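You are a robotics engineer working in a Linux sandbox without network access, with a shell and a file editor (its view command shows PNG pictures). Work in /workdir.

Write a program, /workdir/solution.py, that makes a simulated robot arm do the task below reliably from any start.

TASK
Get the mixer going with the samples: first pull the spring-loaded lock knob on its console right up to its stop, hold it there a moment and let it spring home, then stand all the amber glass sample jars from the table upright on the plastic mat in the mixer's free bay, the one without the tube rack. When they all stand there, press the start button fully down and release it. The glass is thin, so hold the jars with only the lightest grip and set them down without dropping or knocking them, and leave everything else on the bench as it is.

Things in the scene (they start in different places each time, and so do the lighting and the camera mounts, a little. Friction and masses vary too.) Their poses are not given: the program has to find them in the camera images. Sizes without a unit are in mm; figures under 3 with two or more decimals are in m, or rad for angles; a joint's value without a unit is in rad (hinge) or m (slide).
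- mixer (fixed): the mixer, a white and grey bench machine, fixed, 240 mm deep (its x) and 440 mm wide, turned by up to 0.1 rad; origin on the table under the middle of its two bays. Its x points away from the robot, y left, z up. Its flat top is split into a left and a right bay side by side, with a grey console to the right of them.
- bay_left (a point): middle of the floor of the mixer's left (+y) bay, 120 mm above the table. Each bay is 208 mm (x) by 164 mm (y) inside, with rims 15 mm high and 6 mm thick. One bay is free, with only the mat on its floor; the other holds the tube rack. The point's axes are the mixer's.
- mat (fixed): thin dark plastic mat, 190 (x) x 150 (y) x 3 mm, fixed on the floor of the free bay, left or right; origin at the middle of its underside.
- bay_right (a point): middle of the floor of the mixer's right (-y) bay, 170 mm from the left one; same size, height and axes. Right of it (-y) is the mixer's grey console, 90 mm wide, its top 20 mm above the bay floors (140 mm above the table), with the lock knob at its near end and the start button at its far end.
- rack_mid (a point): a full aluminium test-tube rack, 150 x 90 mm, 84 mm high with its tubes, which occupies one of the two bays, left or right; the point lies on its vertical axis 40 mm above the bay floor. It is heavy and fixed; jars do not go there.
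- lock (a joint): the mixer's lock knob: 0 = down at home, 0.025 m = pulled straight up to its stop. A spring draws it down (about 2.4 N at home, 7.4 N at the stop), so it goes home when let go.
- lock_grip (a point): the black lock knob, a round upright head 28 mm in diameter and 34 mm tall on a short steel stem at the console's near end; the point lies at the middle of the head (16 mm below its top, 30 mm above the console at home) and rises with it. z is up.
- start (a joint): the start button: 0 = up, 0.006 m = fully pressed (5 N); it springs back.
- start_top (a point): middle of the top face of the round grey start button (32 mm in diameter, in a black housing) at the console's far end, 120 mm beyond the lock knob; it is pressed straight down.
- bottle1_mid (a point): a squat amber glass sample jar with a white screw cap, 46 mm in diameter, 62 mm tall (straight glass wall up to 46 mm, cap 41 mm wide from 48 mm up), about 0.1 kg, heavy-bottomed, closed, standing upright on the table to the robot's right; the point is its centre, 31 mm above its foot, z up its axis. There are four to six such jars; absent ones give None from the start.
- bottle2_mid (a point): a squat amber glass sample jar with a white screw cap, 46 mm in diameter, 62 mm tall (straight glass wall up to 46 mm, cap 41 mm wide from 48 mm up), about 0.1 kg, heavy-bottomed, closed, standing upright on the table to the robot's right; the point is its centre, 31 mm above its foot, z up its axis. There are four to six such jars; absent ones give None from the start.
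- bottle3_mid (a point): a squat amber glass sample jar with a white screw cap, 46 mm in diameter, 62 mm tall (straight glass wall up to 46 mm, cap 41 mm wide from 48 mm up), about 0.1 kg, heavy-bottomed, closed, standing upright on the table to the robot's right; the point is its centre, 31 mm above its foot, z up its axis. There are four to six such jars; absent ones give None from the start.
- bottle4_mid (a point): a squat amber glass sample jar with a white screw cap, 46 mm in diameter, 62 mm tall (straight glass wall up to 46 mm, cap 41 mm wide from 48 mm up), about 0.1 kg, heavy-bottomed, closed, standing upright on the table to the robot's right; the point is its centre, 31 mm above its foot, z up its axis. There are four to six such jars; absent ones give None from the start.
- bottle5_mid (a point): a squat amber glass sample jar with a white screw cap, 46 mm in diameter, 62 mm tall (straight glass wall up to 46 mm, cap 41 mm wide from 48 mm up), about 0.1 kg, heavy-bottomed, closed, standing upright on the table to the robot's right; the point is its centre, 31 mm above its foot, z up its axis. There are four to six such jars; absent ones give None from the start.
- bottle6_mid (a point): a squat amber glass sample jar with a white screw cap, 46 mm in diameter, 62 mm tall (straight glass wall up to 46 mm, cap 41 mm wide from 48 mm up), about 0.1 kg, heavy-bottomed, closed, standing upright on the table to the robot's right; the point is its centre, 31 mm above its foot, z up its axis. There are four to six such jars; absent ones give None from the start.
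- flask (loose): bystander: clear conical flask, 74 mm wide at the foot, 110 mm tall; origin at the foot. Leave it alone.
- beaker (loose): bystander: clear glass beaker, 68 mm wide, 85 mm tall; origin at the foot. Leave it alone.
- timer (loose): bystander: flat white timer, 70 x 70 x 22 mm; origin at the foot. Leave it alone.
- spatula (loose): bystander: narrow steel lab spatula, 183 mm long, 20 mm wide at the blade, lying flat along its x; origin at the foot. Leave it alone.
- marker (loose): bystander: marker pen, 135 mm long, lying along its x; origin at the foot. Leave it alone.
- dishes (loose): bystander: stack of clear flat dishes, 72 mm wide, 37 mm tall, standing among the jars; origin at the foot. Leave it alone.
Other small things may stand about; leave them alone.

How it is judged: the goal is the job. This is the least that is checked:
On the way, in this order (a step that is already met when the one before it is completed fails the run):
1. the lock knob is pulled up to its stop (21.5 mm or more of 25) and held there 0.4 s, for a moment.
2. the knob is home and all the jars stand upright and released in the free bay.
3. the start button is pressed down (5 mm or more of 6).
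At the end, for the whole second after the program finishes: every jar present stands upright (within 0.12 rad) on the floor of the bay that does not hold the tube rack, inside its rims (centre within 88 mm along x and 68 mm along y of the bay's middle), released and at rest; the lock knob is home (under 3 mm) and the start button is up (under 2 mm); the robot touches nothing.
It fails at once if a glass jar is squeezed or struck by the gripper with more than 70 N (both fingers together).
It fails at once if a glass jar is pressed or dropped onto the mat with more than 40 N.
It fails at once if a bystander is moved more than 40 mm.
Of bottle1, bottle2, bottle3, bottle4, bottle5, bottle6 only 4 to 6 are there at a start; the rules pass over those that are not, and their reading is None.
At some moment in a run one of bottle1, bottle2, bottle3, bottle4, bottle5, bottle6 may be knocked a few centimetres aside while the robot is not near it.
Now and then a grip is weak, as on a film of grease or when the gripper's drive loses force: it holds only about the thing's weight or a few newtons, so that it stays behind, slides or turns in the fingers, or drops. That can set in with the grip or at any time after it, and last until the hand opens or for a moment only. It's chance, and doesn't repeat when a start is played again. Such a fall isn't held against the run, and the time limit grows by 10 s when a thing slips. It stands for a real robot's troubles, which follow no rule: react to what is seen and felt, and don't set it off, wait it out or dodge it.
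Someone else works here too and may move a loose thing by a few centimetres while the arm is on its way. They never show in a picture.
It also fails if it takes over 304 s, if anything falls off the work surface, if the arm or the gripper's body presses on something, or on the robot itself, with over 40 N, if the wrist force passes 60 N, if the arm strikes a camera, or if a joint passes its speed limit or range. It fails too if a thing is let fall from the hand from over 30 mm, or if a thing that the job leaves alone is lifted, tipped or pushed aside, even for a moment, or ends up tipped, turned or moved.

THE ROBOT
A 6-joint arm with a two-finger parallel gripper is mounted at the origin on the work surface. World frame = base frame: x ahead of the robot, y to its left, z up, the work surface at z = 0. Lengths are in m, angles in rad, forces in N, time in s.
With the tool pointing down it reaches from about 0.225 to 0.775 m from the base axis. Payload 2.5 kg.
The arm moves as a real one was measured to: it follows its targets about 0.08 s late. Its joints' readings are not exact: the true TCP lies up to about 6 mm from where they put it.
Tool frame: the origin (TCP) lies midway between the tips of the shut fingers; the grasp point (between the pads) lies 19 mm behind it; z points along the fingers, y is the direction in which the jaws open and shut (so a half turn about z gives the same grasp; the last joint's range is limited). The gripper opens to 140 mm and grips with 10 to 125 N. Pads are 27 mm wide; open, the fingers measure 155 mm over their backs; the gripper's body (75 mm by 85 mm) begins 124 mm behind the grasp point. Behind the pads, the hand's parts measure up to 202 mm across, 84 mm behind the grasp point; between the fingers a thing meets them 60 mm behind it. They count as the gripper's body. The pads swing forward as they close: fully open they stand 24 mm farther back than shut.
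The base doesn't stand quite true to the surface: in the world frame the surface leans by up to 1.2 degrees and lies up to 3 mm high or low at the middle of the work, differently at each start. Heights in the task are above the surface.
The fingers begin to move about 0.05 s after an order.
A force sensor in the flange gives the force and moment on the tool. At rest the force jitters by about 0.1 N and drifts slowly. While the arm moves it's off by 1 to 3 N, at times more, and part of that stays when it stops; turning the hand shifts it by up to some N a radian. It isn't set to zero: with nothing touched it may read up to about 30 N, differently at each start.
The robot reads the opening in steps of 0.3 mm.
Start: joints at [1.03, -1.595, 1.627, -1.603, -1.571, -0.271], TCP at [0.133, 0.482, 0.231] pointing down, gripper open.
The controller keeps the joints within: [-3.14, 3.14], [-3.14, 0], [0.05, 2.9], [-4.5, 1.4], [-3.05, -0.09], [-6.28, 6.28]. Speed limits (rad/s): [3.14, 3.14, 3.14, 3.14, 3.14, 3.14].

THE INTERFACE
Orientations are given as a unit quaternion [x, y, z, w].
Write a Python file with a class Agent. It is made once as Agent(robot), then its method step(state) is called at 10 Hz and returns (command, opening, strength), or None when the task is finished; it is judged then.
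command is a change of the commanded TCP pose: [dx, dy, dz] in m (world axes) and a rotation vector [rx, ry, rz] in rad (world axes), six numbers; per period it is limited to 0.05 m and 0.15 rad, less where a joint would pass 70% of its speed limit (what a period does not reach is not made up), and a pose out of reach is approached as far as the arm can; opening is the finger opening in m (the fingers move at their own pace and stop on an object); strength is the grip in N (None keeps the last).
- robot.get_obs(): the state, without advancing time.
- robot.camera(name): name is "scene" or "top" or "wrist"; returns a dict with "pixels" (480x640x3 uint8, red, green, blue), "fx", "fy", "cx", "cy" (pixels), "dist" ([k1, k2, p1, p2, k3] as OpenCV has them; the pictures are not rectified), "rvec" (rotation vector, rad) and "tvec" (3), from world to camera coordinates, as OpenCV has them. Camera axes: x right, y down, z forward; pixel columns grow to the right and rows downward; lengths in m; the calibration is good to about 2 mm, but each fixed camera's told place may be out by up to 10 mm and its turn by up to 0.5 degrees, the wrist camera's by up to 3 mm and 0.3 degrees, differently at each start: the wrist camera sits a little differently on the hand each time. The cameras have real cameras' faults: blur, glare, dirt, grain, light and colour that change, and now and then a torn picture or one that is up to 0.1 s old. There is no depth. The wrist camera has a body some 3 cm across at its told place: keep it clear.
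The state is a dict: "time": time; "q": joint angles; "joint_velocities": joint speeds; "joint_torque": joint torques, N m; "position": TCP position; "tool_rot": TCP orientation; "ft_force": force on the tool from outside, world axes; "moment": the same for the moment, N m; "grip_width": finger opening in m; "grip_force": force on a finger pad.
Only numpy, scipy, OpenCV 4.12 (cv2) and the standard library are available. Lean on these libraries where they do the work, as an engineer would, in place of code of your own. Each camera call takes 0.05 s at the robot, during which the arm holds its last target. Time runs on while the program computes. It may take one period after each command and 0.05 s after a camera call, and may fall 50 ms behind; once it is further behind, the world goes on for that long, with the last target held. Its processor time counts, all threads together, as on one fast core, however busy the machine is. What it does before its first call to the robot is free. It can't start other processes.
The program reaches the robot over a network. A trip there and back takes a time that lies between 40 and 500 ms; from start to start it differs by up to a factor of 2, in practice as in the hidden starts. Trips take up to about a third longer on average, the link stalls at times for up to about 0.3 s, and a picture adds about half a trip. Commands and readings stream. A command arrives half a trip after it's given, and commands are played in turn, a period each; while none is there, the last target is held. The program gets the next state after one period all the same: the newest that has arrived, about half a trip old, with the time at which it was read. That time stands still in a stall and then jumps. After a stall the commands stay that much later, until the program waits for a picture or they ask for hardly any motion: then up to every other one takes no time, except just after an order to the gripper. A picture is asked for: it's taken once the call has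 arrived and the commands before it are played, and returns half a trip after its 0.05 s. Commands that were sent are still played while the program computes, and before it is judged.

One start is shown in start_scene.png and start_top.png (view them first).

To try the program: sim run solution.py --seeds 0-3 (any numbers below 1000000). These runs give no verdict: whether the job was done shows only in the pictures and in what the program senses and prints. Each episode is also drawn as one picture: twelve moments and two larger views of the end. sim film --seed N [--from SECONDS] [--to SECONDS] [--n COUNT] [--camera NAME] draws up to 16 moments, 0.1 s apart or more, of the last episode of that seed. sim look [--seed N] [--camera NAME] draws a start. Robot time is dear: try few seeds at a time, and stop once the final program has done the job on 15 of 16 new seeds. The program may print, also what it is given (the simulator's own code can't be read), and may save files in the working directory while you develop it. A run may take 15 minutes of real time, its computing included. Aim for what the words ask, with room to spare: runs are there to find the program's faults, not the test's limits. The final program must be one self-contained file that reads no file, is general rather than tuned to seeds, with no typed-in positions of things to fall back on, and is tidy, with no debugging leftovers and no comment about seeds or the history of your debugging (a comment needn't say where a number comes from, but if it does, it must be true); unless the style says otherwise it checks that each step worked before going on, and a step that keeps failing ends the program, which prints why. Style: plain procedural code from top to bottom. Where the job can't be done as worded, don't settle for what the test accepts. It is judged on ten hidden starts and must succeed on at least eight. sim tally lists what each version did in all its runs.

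View /workdir/start_scene.png

View /workdir/start_top.png

```bash
cd /workdir; ls -la; sim --help; sim run --help; sim look --help; sim film --help; nproc; python3 -V
```

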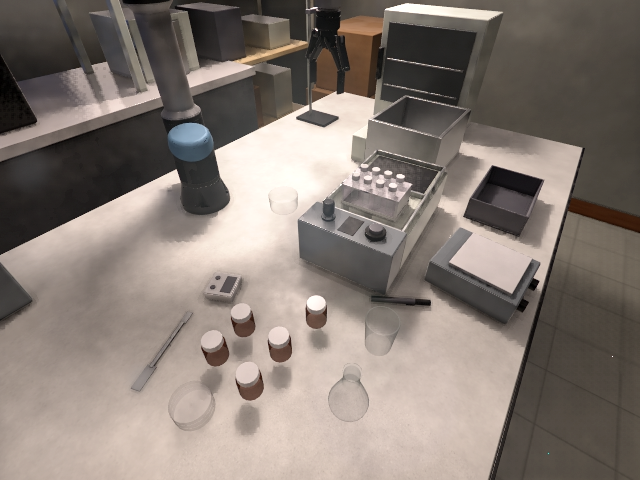

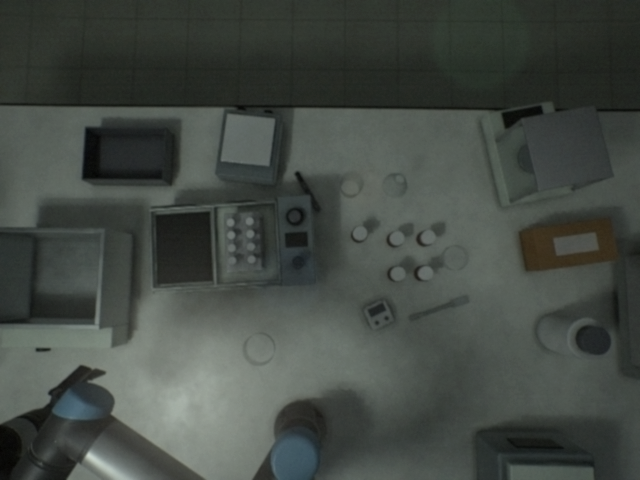

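```text
total 696
drwxr-xr-x  3 agent agent   4096 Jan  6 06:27 .
drwxr-xr-x 23 root  root    4096 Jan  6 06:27 ..
drwxr-xr-x  2 agent agent   4096 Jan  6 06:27 pics
-rw-r--r--  1 agent agent 380250 Jan  1  1970 start_scene.png
-rw-r--r--  1 agent agent 317441 Jan  1  1970 start_top.png
usage: sim [-h] {run,look,film,tally} ...

positional arguments:
  {run,look,film,tally}

options:
  -h, --help            show this help message and exit
usage: sim run [-h] [--seeds SEEDS] [--film] program

positional arguments:
  program

options:
  -h, --help     show this help message and exit
  --seeds SEEDS
  --film
usage: sim look [-h] [--seed SEED] [--camera CAMERA]

options:
  -h, --help       show this help message and exit
  --seed SEED
  --camera CAMERA
usage: sim film [-h] [--seed SEED] [--from START] [--to STOP] [--n N]
                [--camera CAMERA]

options:
  -h, --help       show this help message and exit
  --seed SEED
  --from START
  --to STOP
  --n N
  --camera CAMERA
4
Python 3.13.15
```

```bash
cd /workdir; for s in 1 2 3 4 5 6; do for c in top scene; do sim look --seed $s --camera $c; done; done; sim look --seed 1 --camera wrist; ls pics; sim tally; python3 -c "import cv2,scipy,numpy;print(cv2.__version__,scipy.__version__,numpy.__version__)"; pip list 2>/dev/null
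```

```text
picture: /workdir/pics/look_1.png
picture: /workdir/pics/look_2.png
picture: /workdir/pics/look_3.png
picture: /workdir/pics/look_4.png
picture: /workdir/pics/look_5.png
picture: /workdir/pics/look_6.png
picture: /workdir/pics/look_7.png
picture: /workdir/pics/look_8.png
picture: /workdir/pics/look_9.png
picture: /workdir/pics/look_10.png
picture: /workdir/pics/look_11.png
picture: /workdir/pics/look_12.png
picture: /workdir/pics/look_13.png
look_1.png
look_10.png
look_11.png
look_12.png
look_13.png
look_2.png
look_3.png
look_4.png
look_5.png
look_6.png
look_7.png
look_8.png
look_9.png
no runs yet
4.12.0 1.16.1 2.3.5
```

```bash
cd /workdir; cat > mont.py <<'E'
import sys,cv2,numpy as np
out=sys.argv[1];c=int(sys.argv[2]);ims=[cv2.imread(f) for f in sys.argv[3:]]
while len(ims)%c: ims.append(np.zeros_like(ims[0]))
cv2.imwrite(out,np.vstack([np.hstack(ims[i:i+c]) for i in range(0,len(ims),c)]))
E
python3 mont.py a.png 3 pics/look_{1,3,5,7,9,11}.png; python3 mont.py b.png 3 pics/look_{2,4,6,8,10,12}.png
```

View /workdir/a.png

View /workdir/b.png

View /workdir/pics/look_13.png

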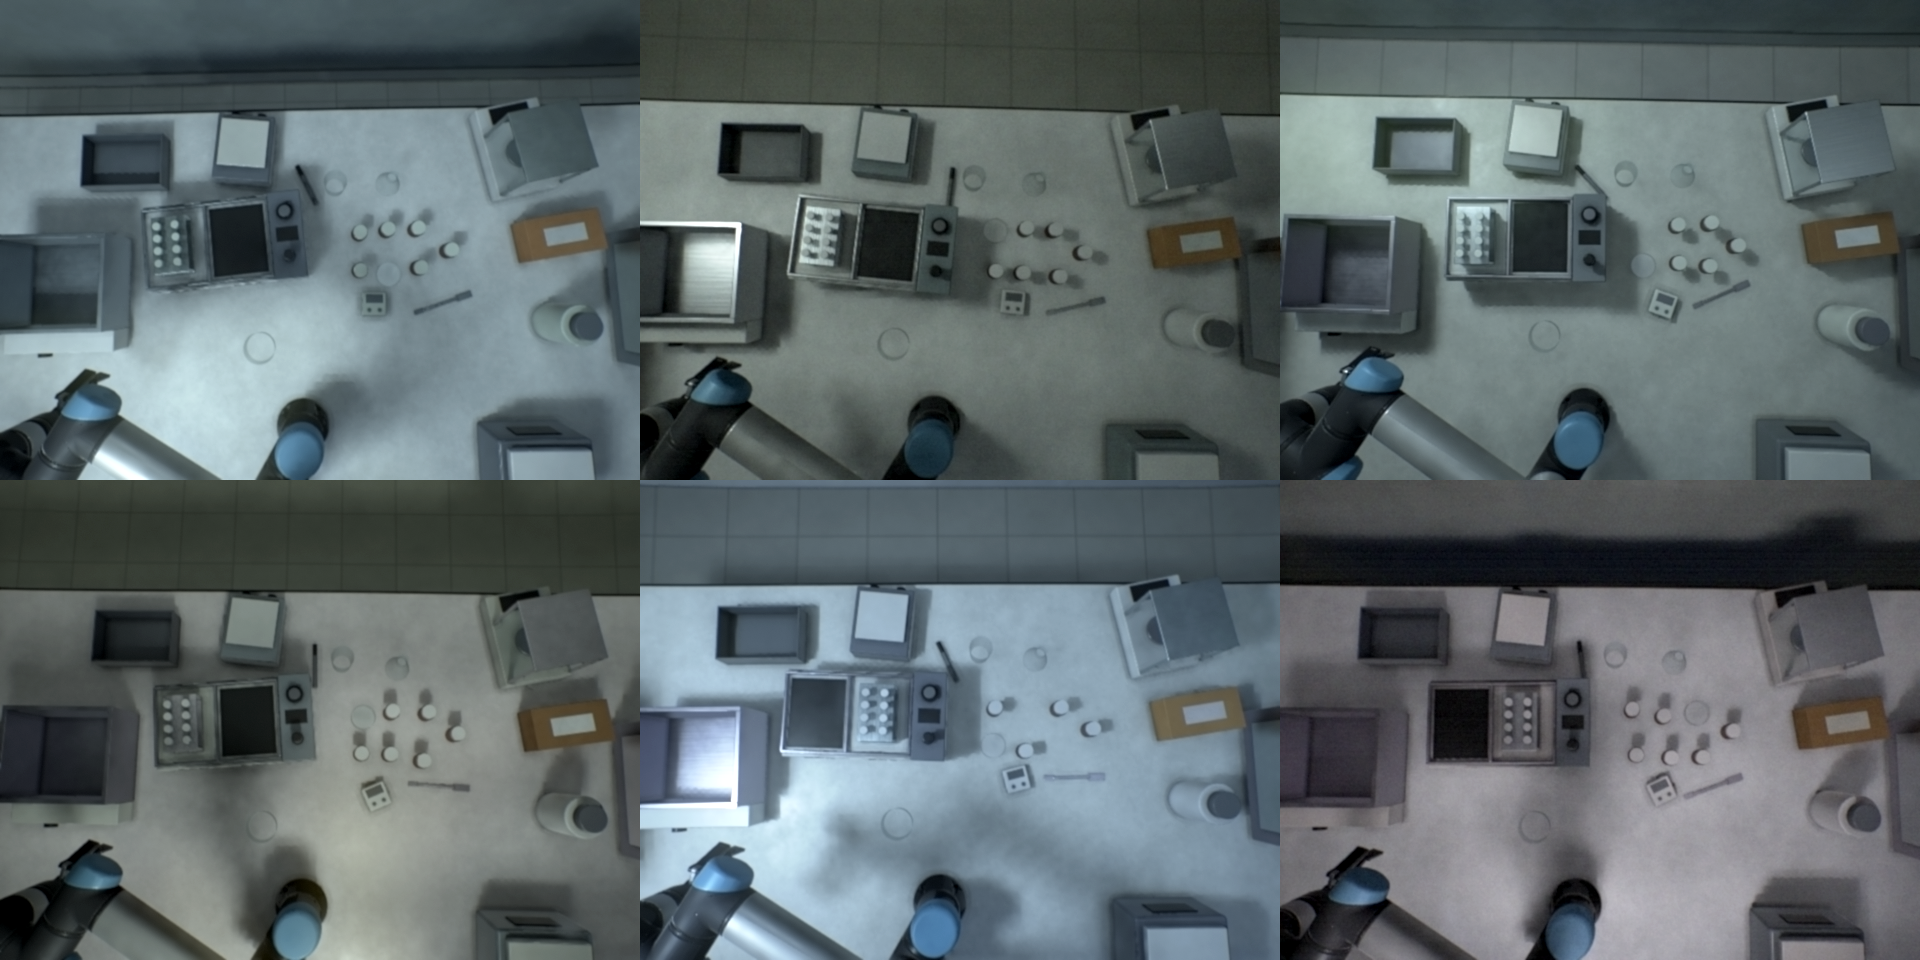

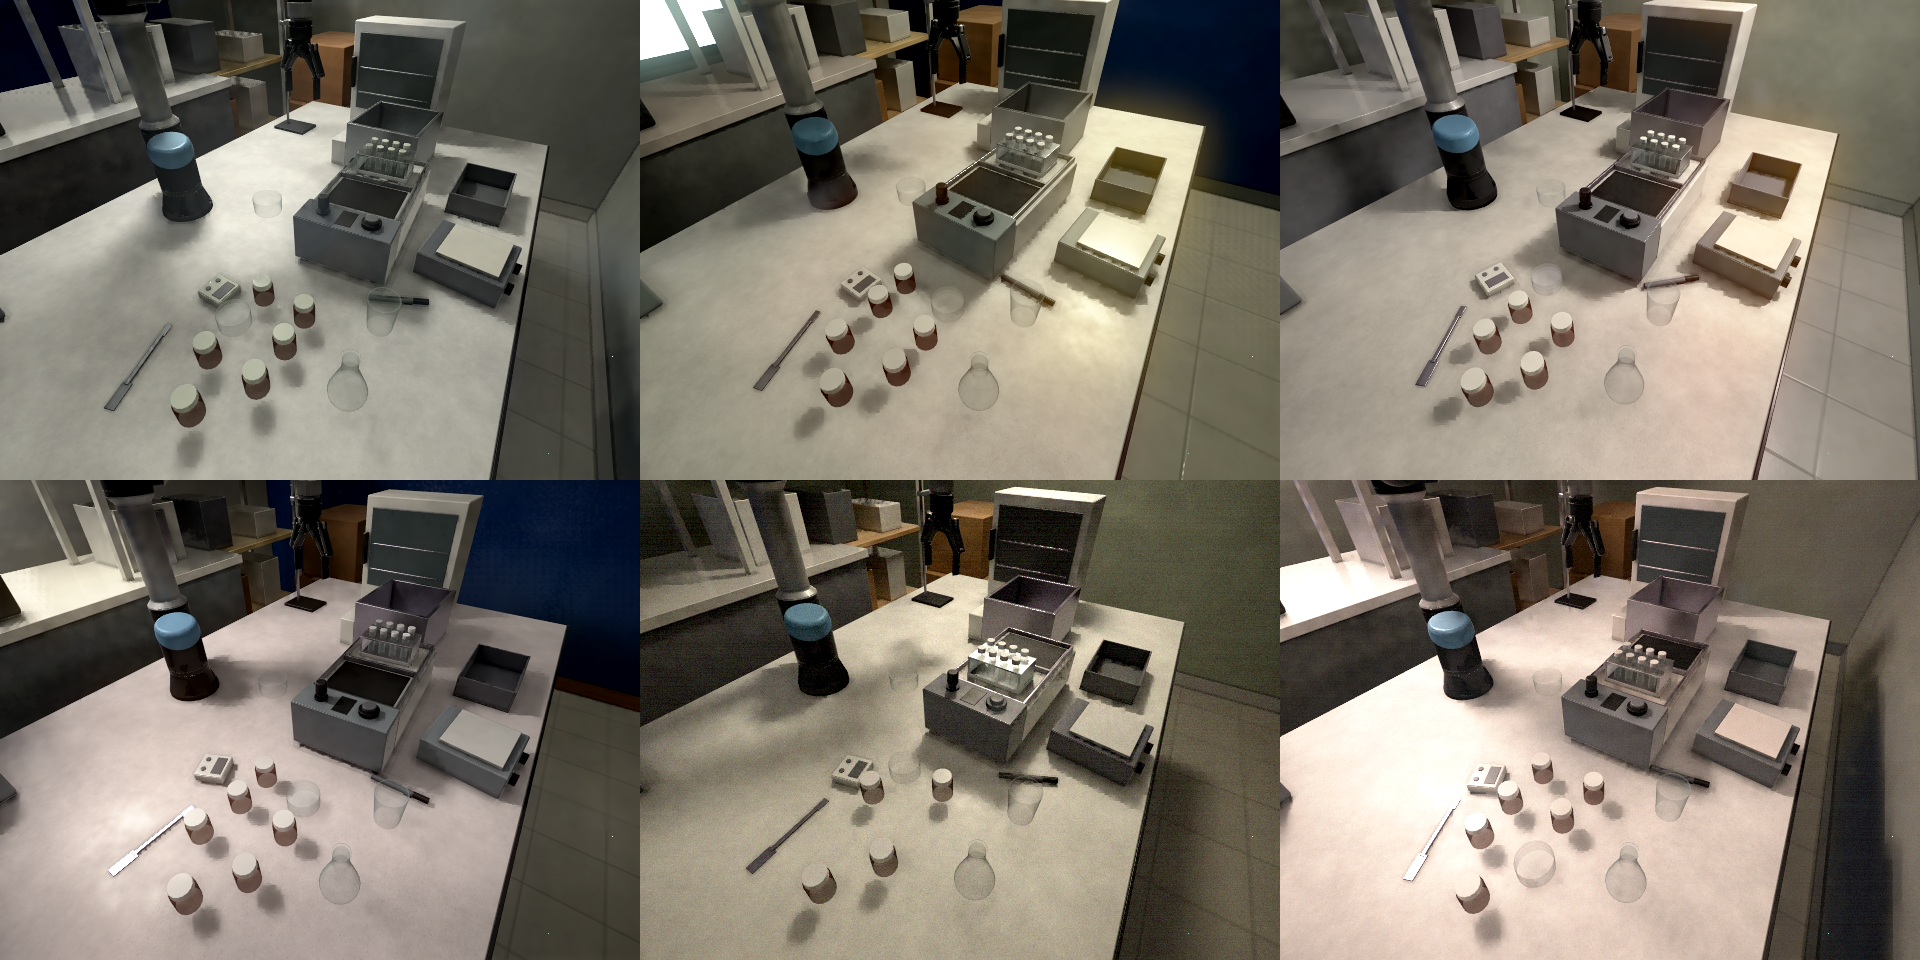

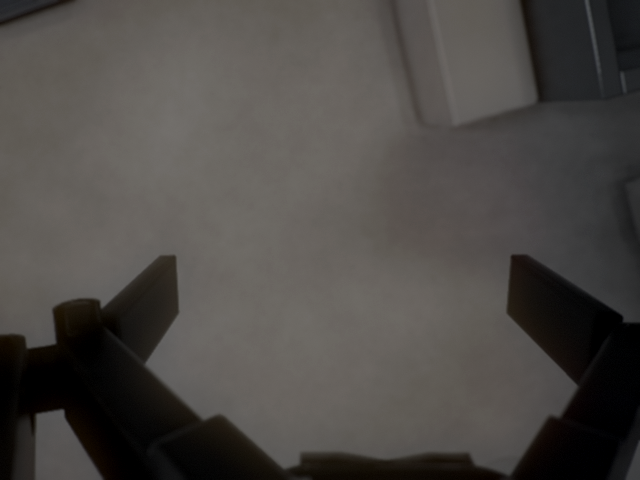

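```bash
cd /workdir; mkdir -p d; cat > p0.py <<'E'
import numpy as np,pickle,time
class Agent:
    def __init__(s,robot): s.r=robot
    def step(s,st):
        o={c:s.r.camera(c) for c in ("top","scene","wrist")}
        o['st']=st
        pickle.dump(o,open('d/s_%d.pkl'%(time.time()*1000),'wb'))
        np.set_printoptions(precision=4,suppress=True)
        print(st)
        for c in ("top","scene","wrist"): print(c,{k:v for k,v in o[c].items() if k!='pixels'})
        print(s.r.get_obs()['time'])
        return None
E
sim run p0.py --seeds 1-2; ls d pics
```

```text
seed 1: ran (1.66 s)
  peaks (forces smoothed over 0.04 s; joint_speed as a share of its limit): {'wrist_N': 0.03, 'joint_speed': 0.0}
  printed:
    {'time': 0.0, 'q': array([ 1.0297, -1.5945,  1.6272, -1.6035, -1.5708, -0.2713]), 'joint_velocities': array([-0.0002,  0.0002, -0.0008,  0.0009,  0.001 ,  0.0008]), 'joint_torque': array([ -0.427 , -22.1116, -23.6765,  -2.6773,   0.0099,   0.0431]), 'position': array([0.1333, 0.4819, 0.2312]), 'tool_rot': array([0.7958, 0.6056, 0.    , 0.    ]), 'ft_force': array([  2.4164, -16.351 ,  -7.2943]), 'moment': array([-0.1834,  0.0567, -0.1804]), 'grip_force': 0.0, 'grip_width': 0.140112}
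    top {'fx': 426.15999999999997, 'fy': 426.15999999999997, 'cx': 319.5, 'cy': 239.5, 'dist': array([-0.05,  0.06,  0.  ,  0.  ,  0.  ]), 'rvec': array([ 2.1493, -2.1937,  0.1013]), 'tvec': array([-0.0366,  0.5265,  1.2331])}
    scene {'fx': 336.7111111111111, 'fy': 336.7111111111111, 'cx': 319.5, 'cy': 239.5, 'dist': array([ 0.003 , -0.0001,  0.    ,  0.    ,  0.    ]), 'rvec': array([ 2.1764,  0.5983, -0.3001]), 'tvec': array([-0.4162, -0.0996,  1.0746])}
    wrist {'fx': 485.0, 'fy': 485.0, 'cx': 310.5, 'cy': 219.0, 'dist': array([ 0.16, -0.22,  0.  ,  0.  ,  0.  ]), 'rvec': array([-2.906 ,  0.3924,  0.043 ]), 'tvec': array([0.0147, 0.4626, 0.565 ])}
    0.3417
seed 2: ran (1.69 s)
  peaks (forces smoothed over 0.04 s; joint_speed as a share of its limit): {'wrist_N': 0.02, 'joint_speed': 0.0}
  printed:
    {'time': 0.0, 'q': array([ 1.0297, -1.5945,  1.6272, -1.6035, -1.5708, -0.2713]), 'joint_velocities': array([-0.0004, -0.0003,  0.0005, -0.    ,  0.001 , -0.0006]), 'joint_torque': array([  0.1591, -23.1477, -23.6393,  -2.6404,  -0.0189,  -0.0333]), 'position': array([0.1333, 0.4819, 0.2312]), 'tool_rot': array([ 0.7958,  0.6056, -0.    ,  0.    ]), 'ft_force': array([ -0.6739,  -6.0224, -24.3201]), 'moment': array([ 0.187 ,  0.341 , -0.0889]), 'grip_force': 0.0, 'grip_width': 0.140112}
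    top {'fx': 426.15999999999997, 'fy': 426.15999999999997, 'cx': 319.5, 'cy': 239.5, 'dist': array([-0.05,  0.06,  0.  ,  0.  ,  0.  ]), 'rvec': array([ 2.1816, -2.1554,  0.134 ]), 'tvec': array([-0.0728,  0.5362,  1.2329])}
    scene {'fx': 336.7111111111111, 'fy': 336.7111111111111, 'cx': 319.5, 'cy': 239.5, 'dist': array([ 0.003 , -0.0001,  0.    ,  0.    ,  0.    ]), 'rvec': array([ 2.2225,  0.6437, -0.3016]), 'tvec': array([-0.4042, -0.1376,  1.0743])}
    wrist {'fx': 485.0, 'fy': 485.0, 'cx': 310.5, 'cy': 219.0, 'dist': array([ 0.16, -0.22,  0.  ,  0.  ,  0.  ]), 'rvec': array([-2.906 ,  0.3924,  0.043 ]), 'tvec': array([0.0147, 0.4626, 0.565 ])}
    0.3667
2 run
d:
s_1799216948054.pkl
s_1799216948113.pkl

pics:
look_1.png
look_10.png
look_11.png
look_12.png
look_13.png
look_2.png
look_3.png
look_4.png
look_5.png
look_6.png
look_7.png
look_8.png
look_9.png
```

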